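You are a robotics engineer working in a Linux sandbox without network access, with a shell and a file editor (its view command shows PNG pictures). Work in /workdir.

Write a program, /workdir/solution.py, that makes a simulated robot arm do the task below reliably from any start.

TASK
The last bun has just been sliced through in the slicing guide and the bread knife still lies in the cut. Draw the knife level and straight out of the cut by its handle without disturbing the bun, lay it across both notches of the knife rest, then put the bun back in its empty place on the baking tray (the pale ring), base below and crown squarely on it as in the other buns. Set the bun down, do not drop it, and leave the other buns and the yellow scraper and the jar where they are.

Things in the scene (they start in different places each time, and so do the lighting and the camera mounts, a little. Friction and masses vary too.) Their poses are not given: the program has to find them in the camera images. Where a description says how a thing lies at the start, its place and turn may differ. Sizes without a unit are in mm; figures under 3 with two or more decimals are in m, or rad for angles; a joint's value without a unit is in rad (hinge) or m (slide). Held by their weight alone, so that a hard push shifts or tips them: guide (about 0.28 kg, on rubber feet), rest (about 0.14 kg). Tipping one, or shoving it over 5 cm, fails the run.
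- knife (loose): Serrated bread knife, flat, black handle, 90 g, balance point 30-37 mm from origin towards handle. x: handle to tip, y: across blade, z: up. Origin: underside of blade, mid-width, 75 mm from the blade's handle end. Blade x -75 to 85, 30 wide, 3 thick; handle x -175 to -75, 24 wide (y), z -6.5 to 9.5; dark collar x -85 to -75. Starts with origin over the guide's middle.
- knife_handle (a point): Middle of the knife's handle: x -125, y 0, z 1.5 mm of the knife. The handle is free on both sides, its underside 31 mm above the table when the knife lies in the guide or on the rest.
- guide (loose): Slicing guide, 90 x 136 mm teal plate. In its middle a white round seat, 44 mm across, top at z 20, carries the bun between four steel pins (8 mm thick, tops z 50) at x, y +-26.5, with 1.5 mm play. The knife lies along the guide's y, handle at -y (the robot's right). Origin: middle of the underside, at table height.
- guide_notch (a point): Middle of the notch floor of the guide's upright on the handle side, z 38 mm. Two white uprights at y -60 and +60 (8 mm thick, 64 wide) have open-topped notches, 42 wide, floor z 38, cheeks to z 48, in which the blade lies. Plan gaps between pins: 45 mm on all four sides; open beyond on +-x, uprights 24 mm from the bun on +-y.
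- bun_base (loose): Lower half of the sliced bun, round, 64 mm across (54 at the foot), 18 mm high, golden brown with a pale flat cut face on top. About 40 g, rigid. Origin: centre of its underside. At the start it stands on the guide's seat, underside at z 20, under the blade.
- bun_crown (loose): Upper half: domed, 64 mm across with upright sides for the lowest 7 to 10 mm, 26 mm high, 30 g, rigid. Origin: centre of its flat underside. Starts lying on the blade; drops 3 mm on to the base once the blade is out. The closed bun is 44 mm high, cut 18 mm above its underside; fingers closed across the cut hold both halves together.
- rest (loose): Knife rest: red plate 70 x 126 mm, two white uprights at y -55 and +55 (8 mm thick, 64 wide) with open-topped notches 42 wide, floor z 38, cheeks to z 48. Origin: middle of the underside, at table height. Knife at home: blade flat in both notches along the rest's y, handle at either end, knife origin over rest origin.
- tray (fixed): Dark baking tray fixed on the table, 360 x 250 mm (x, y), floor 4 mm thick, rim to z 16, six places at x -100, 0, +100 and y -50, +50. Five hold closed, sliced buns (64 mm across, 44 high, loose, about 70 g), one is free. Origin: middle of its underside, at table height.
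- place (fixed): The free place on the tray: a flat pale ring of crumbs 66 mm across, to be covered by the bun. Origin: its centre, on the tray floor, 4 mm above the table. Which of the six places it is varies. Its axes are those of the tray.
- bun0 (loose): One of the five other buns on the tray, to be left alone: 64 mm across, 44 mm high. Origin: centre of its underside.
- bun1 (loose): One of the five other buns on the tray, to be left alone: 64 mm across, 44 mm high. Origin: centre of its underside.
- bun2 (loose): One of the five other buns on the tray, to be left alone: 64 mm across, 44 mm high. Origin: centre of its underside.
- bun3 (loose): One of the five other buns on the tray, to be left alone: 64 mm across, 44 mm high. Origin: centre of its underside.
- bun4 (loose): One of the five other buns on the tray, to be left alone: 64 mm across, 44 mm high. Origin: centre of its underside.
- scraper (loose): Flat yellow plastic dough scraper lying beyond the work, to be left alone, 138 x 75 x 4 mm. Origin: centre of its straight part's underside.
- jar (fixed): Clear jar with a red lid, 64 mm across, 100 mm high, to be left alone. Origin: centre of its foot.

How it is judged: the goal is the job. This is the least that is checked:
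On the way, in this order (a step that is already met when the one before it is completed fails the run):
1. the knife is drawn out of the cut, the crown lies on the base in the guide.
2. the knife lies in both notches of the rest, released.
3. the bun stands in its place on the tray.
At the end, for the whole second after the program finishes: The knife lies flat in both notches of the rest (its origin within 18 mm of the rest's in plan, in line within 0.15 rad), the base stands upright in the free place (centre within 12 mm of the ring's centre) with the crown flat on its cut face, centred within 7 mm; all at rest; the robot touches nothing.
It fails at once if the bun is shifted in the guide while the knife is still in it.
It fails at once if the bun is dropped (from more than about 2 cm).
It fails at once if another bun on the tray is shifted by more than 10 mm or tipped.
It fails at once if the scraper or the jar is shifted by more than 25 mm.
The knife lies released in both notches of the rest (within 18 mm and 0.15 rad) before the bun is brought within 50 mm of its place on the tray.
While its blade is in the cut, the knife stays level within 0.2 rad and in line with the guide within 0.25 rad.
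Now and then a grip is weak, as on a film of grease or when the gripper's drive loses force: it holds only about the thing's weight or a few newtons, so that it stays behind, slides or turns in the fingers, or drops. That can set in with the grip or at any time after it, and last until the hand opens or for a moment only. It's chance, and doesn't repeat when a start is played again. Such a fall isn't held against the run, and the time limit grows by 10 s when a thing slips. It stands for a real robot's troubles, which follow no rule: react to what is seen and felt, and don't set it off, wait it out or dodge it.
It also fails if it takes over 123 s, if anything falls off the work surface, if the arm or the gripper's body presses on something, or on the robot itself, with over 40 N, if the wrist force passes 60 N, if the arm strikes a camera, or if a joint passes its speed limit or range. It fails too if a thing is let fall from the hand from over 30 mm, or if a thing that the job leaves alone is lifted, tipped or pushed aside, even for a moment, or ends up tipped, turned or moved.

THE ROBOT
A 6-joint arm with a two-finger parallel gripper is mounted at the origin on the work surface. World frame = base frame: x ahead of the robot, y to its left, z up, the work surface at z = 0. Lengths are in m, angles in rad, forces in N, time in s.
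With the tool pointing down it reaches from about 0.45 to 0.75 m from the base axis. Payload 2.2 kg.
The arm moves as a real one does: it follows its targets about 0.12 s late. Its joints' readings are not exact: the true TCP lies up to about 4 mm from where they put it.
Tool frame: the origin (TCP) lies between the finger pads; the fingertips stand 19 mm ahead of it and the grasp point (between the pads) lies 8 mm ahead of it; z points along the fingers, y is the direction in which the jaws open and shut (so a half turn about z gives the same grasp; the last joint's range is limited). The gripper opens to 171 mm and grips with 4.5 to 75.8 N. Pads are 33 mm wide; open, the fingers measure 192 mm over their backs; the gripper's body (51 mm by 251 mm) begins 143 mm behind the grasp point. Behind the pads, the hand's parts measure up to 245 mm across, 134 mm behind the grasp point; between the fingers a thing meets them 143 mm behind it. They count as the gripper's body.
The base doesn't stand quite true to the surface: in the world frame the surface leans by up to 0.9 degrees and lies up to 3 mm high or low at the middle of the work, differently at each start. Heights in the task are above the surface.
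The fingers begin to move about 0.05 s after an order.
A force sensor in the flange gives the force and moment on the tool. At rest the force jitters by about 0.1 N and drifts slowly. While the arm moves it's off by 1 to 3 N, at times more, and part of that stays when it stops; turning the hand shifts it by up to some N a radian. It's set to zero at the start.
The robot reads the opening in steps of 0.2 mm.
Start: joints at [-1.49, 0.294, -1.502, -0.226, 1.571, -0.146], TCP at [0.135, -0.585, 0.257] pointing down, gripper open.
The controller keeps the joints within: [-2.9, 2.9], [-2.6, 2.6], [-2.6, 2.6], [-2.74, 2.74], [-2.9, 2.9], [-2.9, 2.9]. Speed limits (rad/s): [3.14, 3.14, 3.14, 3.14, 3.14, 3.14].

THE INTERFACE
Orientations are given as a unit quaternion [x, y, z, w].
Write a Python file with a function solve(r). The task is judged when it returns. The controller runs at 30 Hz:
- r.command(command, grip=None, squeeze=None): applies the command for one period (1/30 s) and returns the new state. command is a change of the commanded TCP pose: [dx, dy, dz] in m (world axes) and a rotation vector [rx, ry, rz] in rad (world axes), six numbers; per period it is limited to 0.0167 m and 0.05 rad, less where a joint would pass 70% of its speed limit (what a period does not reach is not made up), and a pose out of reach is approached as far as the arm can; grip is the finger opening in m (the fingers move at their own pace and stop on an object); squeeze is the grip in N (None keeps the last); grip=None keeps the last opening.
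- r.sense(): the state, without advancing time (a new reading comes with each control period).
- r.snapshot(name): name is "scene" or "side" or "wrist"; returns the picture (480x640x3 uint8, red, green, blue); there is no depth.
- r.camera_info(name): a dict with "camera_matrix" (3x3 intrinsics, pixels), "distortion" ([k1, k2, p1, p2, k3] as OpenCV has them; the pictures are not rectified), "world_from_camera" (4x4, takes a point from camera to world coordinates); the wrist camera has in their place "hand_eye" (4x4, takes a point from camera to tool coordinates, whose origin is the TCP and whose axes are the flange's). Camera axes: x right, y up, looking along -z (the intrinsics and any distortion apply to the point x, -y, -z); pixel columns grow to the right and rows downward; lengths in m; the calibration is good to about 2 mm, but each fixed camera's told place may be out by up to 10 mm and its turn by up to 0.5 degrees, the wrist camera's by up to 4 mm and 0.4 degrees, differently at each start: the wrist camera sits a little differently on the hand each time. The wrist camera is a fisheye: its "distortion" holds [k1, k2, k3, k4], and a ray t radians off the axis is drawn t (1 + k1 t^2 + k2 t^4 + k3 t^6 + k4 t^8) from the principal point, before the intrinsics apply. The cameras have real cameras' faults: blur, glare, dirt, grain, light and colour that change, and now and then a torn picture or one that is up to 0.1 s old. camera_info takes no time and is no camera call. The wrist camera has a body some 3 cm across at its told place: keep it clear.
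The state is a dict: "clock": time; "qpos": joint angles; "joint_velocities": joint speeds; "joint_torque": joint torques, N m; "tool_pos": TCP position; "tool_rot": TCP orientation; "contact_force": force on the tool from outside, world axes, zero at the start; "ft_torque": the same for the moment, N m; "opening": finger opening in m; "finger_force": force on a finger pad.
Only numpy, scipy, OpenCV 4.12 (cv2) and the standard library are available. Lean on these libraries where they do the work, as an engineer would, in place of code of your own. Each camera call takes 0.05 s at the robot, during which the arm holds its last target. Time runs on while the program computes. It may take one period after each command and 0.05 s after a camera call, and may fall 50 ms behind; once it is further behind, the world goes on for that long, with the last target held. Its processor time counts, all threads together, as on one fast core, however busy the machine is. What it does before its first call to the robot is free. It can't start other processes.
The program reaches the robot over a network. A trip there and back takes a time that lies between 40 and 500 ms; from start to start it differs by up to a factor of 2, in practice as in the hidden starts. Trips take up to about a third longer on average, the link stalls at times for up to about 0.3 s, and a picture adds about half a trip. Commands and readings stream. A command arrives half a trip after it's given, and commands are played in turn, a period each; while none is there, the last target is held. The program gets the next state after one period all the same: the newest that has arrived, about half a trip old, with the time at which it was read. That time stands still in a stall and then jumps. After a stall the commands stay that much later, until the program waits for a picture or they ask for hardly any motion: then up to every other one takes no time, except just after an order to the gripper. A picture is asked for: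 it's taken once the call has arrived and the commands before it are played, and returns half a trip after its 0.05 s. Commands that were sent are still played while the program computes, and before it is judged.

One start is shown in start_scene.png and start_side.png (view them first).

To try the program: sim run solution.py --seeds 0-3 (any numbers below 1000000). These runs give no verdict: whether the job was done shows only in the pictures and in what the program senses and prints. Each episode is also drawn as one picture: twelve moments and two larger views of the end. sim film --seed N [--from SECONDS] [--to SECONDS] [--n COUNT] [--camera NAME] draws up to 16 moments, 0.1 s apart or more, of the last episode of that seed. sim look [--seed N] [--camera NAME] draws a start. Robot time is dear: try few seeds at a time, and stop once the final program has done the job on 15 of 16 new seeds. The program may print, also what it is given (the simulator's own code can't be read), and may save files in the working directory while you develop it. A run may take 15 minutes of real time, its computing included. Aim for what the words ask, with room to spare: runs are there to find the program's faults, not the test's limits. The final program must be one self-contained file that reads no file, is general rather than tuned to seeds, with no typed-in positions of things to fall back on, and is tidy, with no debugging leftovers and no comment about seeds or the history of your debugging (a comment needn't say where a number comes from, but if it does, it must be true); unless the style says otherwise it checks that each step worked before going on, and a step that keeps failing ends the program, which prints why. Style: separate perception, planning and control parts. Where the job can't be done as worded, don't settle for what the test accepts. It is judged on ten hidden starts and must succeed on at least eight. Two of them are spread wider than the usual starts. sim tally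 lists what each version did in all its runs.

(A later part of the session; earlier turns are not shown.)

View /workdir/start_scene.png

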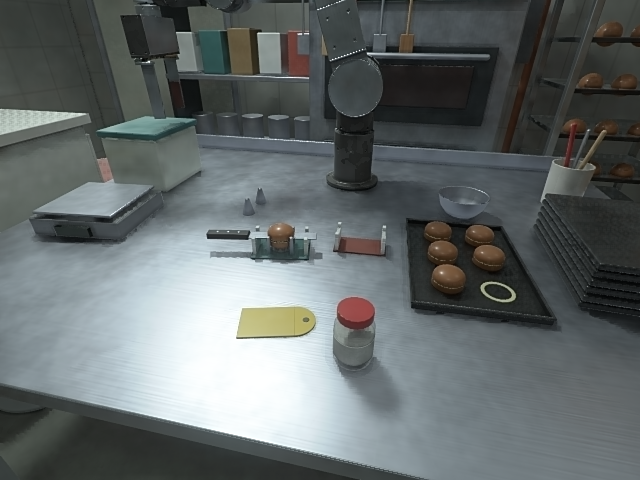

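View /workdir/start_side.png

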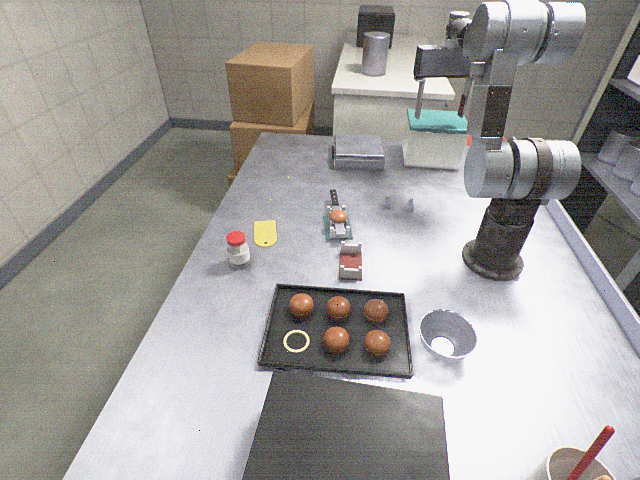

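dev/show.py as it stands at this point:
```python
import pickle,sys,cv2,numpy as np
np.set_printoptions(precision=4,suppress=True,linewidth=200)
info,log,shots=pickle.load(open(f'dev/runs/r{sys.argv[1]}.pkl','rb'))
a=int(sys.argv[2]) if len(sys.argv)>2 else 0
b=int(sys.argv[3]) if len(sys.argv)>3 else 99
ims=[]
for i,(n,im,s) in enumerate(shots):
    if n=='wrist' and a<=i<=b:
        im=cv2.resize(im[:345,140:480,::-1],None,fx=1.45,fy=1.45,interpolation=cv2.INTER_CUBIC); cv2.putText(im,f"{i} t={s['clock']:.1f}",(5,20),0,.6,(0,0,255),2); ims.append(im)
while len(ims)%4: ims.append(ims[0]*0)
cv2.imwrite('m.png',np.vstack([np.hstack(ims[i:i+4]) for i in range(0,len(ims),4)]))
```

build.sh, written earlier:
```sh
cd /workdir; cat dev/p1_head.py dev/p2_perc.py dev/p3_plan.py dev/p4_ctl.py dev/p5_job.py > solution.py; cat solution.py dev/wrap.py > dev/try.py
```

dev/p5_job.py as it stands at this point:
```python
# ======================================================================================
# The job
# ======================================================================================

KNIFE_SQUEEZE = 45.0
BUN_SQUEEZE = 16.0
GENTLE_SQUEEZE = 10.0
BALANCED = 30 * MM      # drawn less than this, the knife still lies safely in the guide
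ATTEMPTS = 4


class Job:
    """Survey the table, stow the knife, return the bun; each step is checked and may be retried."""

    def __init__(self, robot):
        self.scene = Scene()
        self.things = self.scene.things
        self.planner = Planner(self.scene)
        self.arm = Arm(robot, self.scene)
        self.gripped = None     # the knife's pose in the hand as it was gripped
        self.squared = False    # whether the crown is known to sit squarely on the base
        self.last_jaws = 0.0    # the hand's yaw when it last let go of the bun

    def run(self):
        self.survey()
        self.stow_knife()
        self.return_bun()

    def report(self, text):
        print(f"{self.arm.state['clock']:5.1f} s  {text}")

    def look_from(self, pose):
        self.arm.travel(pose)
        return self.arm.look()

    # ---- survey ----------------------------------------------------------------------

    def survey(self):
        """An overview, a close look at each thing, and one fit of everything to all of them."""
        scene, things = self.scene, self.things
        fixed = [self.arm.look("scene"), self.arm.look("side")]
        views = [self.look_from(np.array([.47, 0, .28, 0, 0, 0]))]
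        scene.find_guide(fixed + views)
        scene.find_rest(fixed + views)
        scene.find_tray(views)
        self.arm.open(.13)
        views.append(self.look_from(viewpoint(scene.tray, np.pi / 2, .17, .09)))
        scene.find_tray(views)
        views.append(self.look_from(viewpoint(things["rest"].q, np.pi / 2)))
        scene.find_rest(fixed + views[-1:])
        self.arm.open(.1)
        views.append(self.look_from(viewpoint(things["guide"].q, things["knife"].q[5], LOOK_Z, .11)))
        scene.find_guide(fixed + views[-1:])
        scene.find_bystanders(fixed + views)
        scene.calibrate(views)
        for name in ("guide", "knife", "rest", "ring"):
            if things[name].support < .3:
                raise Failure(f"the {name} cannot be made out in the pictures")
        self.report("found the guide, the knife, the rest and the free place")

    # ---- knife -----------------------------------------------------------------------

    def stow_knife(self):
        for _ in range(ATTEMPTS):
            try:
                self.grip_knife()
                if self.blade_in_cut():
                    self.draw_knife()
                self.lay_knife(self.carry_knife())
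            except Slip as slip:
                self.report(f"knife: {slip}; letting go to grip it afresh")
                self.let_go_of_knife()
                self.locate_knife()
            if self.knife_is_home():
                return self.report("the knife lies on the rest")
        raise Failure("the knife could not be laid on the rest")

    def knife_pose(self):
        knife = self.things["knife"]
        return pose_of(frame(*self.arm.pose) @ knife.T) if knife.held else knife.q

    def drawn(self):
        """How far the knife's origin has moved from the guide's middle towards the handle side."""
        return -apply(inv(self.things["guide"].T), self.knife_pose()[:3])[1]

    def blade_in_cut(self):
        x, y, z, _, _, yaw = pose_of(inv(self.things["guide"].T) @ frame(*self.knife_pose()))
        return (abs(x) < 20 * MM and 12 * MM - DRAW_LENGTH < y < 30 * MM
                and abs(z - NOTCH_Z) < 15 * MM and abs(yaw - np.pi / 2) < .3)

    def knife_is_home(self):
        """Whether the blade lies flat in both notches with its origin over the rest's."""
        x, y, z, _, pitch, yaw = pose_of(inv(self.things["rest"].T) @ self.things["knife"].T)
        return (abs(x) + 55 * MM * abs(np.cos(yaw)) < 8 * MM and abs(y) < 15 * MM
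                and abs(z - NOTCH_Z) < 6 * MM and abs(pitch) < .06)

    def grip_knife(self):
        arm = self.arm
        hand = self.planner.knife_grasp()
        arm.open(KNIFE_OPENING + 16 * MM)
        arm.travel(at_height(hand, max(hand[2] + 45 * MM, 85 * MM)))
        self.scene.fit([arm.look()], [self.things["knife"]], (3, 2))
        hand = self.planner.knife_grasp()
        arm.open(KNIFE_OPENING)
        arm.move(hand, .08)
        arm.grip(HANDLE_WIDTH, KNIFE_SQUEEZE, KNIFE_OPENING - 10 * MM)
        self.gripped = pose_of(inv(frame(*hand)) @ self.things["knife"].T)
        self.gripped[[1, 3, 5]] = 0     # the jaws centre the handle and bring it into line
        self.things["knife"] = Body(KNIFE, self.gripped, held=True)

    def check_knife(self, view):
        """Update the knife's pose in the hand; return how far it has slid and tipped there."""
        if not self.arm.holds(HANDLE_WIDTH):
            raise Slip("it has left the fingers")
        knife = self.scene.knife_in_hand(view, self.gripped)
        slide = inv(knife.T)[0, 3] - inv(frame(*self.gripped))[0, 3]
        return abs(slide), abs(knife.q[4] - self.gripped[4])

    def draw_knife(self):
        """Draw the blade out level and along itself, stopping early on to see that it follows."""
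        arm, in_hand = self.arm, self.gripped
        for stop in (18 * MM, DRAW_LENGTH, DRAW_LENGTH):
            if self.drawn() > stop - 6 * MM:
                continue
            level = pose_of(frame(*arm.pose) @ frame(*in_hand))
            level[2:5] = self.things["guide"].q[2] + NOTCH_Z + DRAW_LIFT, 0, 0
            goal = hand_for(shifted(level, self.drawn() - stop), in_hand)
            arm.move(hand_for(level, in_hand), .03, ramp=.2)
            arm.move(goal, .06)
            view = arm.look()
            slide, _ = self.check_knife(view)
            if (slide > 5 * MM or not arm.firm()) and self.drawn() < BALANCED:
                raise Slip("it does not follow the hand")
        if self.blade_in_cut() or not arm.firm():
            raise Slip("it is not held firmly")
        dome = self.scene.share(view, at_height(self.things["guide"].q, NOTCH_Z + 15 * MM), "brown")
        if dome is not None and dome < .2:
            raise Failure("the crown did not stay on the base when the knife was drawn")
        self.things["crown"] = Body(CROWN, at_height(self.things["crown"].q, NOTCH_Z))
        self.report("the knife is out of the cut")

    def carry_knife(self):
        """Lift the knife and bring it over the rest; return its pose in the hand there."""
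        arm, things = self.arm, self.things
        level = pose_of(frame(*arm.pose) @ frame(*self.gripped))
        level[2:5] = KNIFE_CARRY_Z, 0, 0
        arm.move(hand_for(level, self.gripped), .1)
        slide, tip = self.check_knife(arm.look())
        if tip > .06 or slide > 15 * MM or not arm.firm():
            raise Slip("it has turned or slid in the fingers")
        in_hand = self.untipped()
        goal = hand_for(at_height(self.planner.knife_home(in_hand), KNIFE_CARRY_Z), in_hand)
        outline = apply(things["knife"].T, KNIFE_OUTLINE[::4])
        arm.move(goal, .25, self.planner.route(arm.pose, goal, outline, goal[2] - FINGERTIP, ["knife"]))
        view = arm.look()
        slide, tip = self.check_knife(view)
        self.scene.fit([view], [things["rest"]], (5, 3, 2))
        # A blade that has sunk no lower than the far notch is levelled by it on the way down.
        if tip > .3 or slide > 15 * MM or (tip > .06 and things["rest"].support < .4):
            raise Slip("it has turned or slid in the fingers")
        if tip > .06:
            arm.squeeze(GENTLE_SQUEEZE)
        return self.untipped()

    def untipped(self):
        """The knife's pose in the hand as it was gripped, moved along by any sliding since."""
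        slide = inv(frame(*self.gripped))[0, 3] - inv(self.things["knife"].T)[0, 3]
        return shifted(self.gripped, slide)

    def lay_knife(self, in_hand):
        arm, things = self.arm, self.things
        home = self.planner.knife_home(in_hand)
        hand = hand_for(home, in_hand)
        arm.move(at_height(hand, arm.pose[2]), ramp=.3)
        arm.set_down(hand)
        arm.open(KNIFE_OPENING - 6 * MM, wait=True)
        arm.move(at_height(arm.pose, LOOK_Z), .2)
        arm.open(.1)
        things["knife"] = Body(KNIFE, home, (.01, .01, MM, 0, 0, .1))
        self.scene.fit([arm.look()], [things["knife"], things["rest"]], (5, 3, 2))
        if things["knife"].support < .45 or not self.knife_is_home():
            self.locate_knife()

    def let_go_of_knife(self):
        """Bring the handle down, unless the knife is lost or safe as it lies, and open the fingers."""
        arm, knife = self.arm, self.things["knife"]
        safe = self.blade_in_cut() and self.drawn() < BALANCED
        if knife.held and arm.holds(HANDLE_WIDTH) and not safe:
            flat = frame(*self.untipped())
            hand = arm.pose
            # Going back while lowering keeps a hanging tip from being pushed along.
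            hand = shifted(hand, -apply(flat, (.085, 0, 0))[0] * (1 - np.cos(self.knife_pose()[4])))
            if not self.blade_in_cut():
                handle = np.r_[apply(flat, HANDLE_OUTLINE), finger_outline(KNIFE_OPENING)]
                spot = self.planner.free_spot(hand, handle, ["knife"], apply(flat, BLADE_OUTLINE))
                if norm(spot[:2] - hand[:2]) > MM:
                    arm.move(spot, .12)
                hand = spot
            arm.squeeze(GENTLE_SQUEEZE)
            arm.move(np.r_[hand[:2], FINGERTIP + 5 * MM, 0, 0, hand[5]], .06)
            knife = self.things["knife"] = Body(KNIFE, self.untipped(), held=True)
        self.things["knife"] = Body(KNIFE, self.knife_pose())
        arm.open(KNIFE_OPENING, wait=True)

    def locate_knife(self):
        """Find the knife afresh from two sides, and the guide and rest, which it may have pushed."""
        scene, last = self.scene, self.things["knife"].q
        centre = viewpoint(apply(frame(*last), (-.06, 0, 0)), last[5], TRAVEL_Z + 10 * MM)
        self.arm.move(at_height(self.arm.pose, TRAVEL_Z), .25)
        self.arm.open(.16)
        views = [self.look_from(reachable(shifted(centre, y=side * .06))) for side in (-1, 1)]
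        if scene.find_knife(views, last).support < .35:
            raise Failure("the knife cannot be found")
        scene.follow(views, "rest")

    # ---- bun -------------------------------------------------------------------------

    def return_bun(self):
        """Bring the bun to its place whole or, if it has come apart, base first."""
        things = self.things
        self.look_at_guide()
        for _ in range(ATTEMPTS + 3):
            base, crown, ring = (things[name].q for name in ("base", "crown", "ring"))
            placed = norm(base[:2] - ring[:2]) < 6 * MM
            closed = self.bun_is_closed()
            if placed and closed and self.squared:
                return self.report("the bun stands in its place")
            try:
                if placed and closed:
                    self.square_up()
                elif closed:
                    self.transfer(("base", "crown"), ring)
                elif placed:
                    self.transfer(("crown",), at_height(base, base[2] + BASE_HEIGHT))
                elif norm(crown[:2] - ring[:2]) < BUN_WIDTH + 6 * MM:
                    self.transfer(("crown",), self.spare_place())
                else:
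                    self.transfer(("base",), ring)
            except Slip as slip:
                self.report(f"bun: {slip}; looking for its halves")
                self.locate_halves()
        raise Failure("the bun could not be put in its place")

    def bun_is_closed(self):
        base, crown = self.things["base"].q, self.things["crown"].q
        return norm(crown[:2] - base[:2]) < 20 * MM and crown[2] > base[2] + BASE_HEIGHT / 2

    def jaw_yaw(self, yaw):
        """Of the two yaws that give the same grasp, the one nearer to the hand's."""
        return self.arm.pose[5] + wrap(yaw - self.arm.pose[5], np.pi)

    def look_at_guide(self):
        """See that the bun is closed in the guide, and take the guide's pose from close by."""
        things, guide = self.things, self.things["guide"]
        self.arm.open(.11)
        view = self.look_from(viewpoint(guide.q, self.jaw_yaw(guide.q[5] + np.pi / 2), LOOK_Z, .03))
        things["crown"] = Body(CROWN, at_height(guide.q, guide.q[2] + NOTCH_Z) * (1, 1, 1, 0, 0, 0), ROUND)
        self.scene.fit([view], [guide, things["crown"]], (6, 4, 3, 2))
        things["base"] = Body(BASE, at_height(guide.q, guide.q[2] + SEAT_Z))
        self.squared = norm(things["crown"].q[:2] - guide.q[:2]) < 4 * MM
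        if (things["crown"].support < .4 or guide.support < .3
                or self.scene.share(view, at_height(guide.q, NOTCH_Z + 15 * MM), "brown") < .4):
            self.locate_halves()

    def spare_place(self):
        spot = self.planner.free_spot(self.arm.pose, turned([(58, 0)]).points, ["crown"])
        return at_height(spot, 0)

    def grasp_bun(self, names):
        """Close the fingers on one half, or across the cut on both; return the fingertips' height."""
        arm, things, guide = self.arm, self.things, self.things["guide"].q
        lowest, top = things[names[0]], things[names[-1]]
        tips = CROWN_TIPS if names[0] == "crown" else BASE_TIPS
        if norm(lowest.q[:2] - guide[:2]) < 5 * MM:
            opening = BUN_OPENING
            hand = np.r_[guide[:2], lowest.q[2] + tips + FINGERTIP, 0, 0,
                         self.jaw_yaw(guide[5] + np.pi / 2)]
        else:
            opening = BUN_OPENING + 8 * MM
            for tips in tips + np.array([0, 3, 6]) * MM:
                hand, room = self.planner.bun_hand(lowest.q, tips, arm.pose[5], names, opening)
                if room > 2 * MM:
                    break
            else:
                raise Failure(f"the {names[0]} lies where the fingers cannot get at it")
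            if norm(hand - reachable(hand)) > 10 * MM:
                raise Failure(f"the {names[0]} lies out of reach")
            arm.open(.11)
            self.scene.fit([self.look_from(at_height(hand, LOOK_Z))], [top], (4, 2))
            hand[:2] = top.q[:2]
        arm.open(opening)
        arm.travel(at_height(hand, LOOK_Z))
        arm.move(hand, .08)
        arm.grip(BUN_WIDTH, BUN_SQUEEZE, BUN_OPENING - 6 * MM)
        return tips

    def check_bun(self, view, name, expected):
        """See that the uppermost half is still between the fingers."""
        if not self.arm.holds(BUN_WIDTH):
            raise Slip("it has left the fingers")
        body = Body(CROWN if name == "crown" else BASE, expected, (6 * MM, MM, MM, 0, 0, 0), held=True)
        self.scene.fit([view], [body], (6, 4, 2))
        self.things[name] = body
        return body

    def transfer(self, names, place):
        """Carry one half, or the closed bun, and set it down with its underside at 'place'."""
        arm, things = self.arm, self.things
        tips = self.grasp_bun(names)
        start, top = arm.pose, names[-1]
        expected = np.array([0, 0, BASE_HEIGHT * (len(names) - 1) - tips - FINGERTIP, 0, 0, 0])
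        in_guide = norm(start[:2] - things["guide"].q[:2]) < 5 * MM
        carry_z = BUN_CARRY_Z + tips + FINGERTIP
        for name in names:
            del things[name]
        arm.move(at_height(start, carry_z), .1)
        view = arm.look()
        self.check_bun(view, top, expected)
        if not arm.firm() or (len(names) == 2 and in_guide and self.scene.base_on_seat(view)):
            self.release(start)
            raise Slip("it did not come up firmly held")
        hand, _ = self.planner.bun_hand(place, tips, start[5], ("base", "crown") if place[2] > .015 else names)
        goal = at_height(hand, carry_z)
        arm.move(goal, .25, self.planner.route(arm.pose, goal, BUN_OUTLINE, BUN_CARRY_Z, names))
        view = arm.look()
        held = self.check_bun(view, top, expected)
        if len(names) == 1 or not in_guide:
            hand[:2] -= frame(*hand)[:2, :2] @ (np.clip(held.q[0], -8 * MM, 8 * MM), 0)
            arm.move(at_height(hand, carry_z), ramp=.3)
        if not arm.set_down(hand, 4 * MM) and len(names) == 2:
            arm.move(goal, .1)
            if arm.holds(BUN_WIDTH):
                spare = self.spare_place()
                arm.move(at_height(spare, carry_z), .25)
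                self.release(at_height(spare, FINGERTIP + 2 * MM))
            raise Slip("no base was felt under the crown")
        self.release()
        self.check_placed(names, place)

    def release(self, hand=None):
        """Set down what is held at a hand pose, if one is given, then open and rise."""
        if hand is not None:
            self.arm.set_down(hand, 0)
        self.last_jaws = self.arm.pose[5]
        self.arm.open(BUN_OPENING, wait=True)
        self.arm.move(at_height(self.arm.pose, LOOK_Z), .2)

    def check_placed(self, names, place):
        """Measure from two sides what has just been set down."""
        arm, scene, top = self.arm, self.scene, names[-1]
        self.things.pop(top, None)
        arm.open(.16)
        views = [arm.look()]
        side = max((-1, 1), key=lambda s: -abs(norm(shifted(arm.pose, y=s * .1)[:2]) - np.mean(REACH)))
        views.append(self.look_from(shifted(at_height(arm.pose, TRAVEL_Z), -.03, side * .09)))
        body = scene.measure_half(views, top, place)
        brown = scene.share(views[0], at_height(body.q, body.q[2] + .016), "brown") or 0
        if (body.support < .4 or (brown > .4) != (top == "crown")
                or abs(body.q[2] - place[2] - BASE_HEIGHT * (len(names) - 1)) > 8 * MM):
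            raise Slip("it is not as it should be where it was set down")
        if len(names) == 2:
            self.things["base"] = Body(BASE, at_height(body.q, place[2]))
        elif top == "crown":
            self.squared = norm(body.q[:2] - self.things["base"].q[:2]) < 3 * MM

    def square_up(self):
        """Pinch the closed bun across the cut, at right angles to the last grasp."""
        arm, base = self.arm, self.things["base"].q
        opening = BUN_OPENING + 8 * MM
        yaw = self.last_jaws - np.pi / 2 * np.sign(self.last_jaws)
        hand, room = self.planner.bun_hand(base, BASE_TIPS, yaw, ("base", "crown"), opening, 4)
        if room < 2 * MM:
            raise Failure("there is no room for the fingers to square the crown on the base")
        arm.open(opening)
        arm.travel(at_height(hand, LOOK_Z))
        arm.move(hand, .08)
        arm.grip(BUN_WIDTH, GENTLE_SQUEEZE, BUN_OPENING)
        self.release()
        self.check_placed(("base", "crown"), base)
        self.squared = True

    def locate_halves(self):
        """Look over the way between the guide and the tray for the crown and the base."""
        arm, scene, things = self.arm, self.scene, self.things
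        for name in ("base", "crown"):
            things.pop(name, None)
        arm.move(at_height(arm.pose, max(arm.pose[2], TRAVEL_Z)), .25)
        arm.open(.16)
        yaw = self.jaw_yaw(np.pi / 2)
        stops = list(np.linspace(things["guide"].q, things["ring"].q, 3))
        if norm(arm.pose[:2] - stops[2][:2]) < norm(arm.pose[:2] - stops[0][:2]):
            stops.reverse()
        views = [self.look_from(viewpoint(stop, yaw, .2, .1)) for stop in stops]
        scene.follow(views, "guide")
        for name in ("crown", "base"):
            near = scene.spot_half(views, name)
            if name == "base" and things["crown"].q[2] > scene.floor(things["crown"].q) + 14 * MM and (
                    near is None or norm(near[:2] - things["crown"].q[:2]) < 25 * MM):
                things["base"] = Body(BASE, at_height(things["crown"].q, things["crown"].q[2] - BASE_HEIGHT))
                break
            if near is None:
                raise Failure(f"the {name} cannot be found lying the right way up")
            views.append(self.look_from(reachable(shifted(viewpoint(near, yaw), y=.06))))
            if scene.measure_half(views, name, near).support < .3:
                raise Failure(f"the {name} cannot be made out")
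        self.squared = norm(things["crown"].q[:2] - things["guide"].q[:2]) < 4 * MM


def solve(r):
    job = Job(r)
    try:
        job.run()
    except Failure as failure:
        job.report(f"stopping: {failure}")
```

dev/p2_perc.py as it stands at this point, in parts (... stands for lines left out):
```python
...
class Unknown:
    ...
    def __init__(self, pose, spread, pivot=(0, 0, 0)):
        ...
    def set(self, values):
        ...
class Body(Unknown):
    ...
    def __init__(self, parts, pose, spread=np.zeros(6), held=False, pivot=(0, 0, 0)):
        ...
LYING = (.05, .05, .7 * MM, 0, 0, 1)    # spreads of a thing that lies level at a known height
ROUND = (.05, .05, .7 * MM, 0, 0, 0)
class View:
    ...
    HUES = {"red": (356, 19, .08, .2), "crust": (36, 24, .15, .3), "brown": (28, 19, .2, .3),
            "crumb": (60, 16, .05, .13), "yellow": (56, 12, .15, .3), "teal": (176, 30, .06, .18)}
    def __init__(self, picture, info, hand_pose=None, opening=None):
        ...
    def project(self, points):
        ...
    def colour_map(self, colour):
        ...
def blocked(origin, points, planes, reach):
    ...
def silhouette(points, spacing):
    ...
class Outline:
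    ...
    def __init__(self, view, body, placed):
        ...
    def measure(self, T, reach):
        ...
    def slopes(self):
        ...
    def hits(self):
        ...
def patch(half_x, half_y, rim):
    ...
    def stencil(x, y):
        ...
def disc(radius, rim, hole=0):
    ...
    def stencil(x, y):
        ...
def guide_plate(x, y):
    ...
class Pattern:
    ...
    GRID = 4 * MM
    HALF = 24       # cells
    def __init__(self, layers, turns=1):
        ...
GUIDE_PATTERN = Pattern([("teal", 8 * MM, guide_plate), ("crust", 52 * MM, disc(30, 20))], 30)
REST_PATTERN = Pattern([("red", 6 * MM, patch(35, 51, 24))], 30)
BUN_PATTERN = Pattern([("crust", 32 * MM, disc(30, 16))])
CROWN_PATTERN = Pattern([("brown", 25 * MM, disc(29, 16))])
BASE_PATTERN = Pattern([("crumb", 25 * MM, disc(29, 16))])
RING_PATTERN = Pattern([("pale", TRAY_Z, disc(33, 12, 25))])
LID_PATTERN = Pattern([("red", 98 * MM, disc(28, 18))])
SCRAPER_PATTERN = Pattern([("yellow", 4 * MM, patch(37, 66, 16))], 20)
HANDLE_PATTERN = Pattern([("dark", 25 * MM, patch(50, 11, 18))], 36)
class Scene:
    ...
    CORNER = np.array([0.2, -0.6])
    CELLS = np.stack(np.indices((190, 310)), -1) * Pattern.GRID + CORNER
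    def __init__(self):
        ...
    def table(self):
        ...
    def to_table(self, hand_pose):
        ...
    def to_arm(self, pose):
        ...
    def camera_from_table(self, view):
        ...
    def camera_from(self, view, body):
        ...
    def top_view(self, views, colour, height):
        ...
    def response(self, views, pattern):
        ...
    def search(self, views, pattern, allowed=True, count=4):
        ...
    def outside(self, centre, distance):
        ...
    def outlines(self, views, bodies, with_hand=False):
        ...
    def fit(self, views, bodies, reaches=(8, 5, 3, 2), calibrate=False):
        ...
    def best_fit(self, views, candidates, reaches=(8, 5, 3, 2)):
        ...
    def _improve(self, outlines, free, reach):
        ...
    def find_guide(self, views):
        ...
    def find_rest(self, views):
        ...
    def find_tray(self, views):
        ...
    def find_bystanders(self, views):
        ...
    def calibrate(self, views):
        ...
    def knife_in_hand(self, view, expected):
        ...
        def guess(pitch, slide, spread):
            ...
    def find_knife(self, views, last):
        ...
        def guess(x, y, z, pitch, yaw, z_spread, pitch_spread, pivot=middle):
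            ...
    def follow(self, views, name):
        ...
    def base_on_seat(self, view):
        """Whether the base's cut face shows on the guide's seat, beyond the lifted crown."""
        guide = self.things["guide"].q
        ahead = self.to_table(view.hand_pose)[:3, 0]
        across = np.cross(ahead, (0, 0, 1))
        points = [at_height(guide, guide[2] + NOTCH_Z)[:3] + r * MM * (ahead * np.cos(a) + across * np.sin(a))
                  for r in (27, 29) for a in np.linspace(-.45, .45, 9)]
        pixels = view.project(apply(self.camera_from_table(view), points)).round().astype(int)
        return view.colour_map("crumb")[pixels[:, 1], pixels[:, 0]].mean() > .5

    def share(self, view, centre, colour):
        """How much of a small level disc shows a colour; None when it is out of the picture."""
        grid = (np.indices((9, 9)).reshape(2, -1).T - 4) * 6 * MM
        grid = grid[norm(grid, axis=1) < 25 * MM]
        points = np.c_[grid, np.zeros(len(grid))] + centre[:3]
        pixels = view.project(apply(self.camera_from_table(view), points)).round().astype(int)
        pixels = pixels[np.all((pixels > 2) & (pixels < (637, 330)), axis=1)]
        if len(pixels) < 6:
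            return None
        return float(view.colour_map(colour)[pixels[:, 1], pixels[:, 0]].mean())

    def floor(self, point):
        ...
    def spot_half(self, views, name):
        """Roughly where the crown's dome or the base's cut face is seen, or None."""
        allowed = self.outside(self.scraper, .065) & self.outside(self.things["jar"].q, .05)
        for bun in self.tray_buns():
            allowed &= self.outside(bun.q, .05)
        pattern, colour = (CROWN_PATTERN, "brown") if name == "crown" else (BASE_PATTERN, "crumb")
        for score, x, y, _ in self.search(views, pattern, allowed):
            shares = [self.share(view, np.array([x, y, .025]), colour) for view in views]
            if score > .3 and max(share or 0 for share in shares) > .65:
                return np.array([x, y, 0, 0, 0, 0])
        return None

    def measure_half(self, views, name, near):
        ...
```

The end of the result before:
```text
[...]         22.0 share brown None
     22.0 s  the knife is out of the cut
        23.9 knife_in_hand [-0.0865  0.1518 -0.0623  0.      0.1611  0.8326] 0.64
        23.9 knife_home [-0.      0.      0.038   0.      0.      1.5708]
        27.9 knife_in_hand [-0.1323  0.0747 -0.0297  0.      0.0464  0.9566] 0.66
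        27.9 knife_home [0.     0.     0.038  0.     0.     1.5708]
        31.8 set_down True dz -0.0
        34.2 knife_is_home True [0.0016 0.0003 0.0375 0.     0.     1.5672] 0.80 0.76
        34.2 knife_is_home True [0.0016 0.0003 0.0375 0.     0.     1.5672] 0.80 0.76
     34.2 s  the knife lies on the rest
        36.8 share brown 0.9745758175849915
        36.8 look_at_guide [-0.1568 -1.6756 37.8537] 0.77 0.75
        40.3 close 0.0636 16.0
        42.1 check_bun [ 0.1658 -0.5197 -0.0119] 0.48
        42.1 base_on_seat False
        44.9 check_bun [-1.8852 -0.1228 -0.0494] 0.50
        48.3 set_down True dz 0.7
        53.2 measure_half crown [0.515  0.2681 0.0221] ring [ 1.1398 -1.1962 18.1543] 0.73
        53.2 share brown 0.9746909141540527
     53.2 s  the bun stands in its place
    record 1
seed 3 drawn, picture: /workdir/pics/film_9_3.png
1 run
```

```bash
cd /workdir; python3 dev/show.py 1 7
```

View /workdir/m.png

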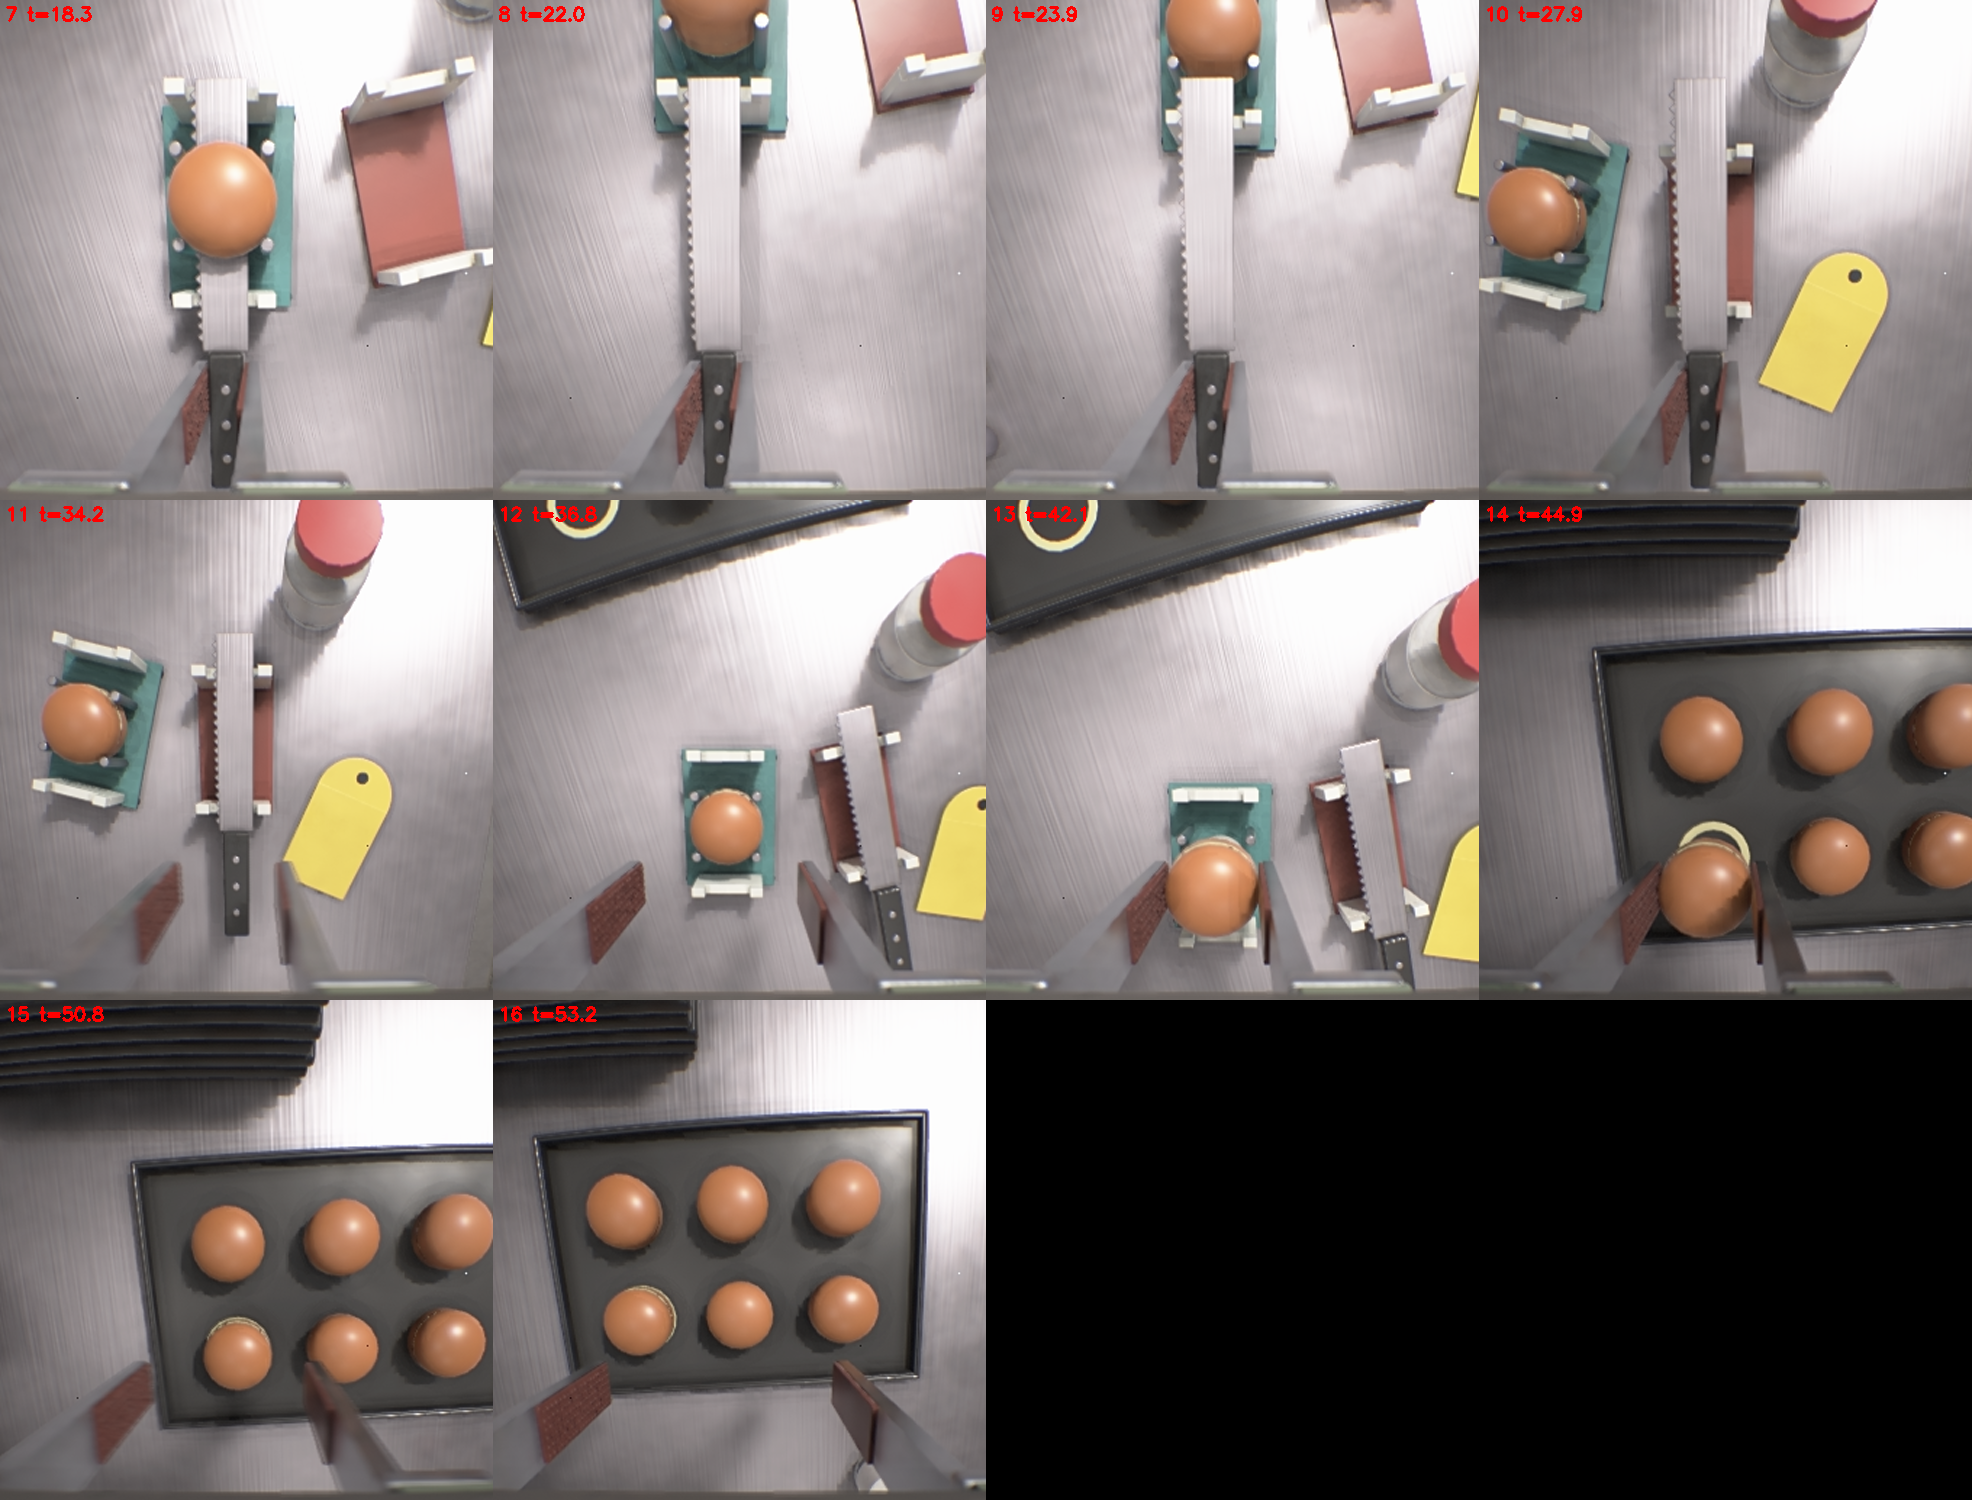

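```bash
cd /workdir; python3 - <<'E'
p='/workdir/dev/p5_job.py'; s=open(p).read()
s=s.replace('''        dome = self.scene.share(view, at_height(self.things["guide"].q, NOTCH_Z + 15 * MM), "brown")
        if dome is not None and dome < .2:
''','''        cut = at_height(self.things["guide"].q, NOTCH_Z + 3 * MM)
        if self.scene.share(view, cut, "crumb") > self.scene.share(view, cut, "brown") + .6:
''')
s=s.replace('''        arm.move(at_height(start, carry_z), .1)
        view = arm.look()
''','''        arm.move(at_height(start, carry_z), .1)
        if in_guide:
            arm.move(shifted(arm.pose, -25 * MM), .1, ramp=.35)     # uncovers the seat
        view = arm.look()
''').replace('''            self.release(start)
''','''            arm.move(at_height(start, carry_z), .1)
            self.release(start)
''').replace(', "brown") or 0',', "brown")')
open(p,'w').write(s)
p='/workdir/dev/p2_perc.py'; s=open(p).read()
s=s.replace("shows a colour; None when it is out of the picture.","shows a colour; 0 when it is out of the picture.").replace('''        if len(pixels) < 6:
            return None''','''        if len(pixels) < 6:
            return 0.0''').replace("max(share or 0 for share in shares)","max(shares)").replace("for r in (27, 29)","for r in (26.5, 29)")
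open(p,'w').write(s)
E
sh dev/build.sh; sim run dev/try.py --seeds 0; sim run dev/try.py --seeds 5-6
```

```text
seed 0: ran (15.19 s, 1.03 s of it while the program computed)
  peaks (forces smoothed over 0.04 s; joint_speed as a share of its limit): {'wrist_N': 2.31, 'joint_speed': 0.28}
  printed:
        13.2 calibrate mount [-0.9949 -1.351   0.2959  3.7857  5.804  -0.7259] lean [-1.5308 -0.6824 -0.4257] level [ 1.8211  4.1392 -2.4449]
          ring [0.5199 0.3937 0.0043 0.    ] 0.57
          rest [ 0.6725  0.0113  0.     -0.226 ] 0.62
          knife [0.444  0.4037 0.0379 1.6742] 0.12
          guide [ 0.4368  0.3944 -0.0002  0.0251] 0.14
          jar [0.8   0.036 0.    0.   ] 0.00
     13.2 s  stopping: the guide cannot be made out in the pictures
    record 2
seed 0 drawn, picture: /workdir/pics/film_10_0.png
1 run
seed 5: ran (55.76 s, 1.6 s of it while the program computed)
  peaks (forces smoothed over 0.04 s; joint_speed as a share of its limit): {'wrist_N': 21.08, 'joint_speed': 0.41}
  printed:
        11.6 calibrate mount [-0.5817  3.3526 -1.5922  1.4311  3.7195 -4.2119] lean [ 2.0715 -1.4578  1.3496] level [-0.6942  8.1512 -1.311 ]
          ring [0.3335 0.2594 0.0041 0.    ] 0.93
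          rest [ 0.5529  0.0621 -0.     -0.1216] 0.76
          knife [ 0.5081 -0.13    0.038   1.5524] 0.77
          guide [ 0.5083 -0.1303 -0.0002 -0.0181] 0.74
          jar [0.816 0.112 0.    0.   ] 0.00
     11.6 s  found the guide, the knife, the rest and the free place
        15.7 close 0.0238 45.0
        17.6 knife_in_hand [ -0.1719  -0.0577   0.8774   0.     -10.3989   0.363 ] 0.71
        21.3 knife_in_hand [-1.127   0.0117 -5.853   0.     50.158   2.1919] 0.75
        21.3 share crumb 0.0
        21.3 share brown 1.0
     21.3 s  the knife is out of the cut
        23.3 knife_in_hand [-0.1169  0.1075 -0.033   0.      0.1032  0.2837] 0.68
        23.3 knife_home [-0.     -0.005   0.038   0.      0.     -1.6158]
        28.3 knife_in_hand [-0.8082 -0.074  -0.0307  0.      0.0383  1.1109] 0.57
        28.3 knife_home [-0.     -0.01    0.038   0.      0.     -1.6158]
        31.9 set_down True dz 0.9
        34.2 knife_is_home True [ 0.0011 -0.0098  0.038   0.      0.     -1.62  ] 0.56 0.77
        34.2 knife_is_home True [ 0.0011 -0.0098  0.038   0.      0.     -1.62  ] 0.56 0.77
     34.2 s  the knife lies on the rest
        37.1 share brown 0.9295603632926941
        37.1 look_at_guide [ 0.1634 -1.3264 37.7946] 0.83 0.66
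        40.9 close 0.0636 16.0
        43.3 check_bun [ 1.2577 -0.088  -0.1949] 0.73
        43.3 base_on_seat False
        46.4 check_bun [ 0.041  -0.3415 -0.1207] 0.64
        49.4 set_down True dz 2.2
        54.2 measure_half crown [0.3342 0.2595 0.0223] ring [ 0.7062  0.1698 18.2176] 0.75
        54.2 share brown 0.9195525646209717
     54.2 s  the bun stands in its place
    record 4
seed 6: ran (14.78 s, 1.01 s of it while the program computed)
  peaks (forces smoothed over 0.04 s; joint_speed as a share of its limit): {'wrist_N': 2.23, 'joint_speed': 0.56}
  printed:
        12.8 calibrate mount [-0.5474 -0.7211  1.9563  2.1118  3.8139 -0.0838] lean [0.084  0.1181 2.5899] level [1.4457 1.3969 2.0804]
          ring [0.5323 0.3717 0.0041 0.    ] 0.92
          rest [0.8186 0.0589 0.0001 0.5868] 0.10
          knife [0.6114 0.0094 0.038  1.4966] 0.80
          guide [ 0.6113  0.0097  0.0001 -0.0735] 0.60
          jar [ 0.412 -0.12   0.     0.   ] 0.00
     12.8 s  stopping: the rest cannot be made out in the pictures
    record 3
seed 5 drawn, picture: /workdir/pics/film_12_5.png
seed 6 drawn, picture: /workdir/pics/film_12_6.png
2 run
```

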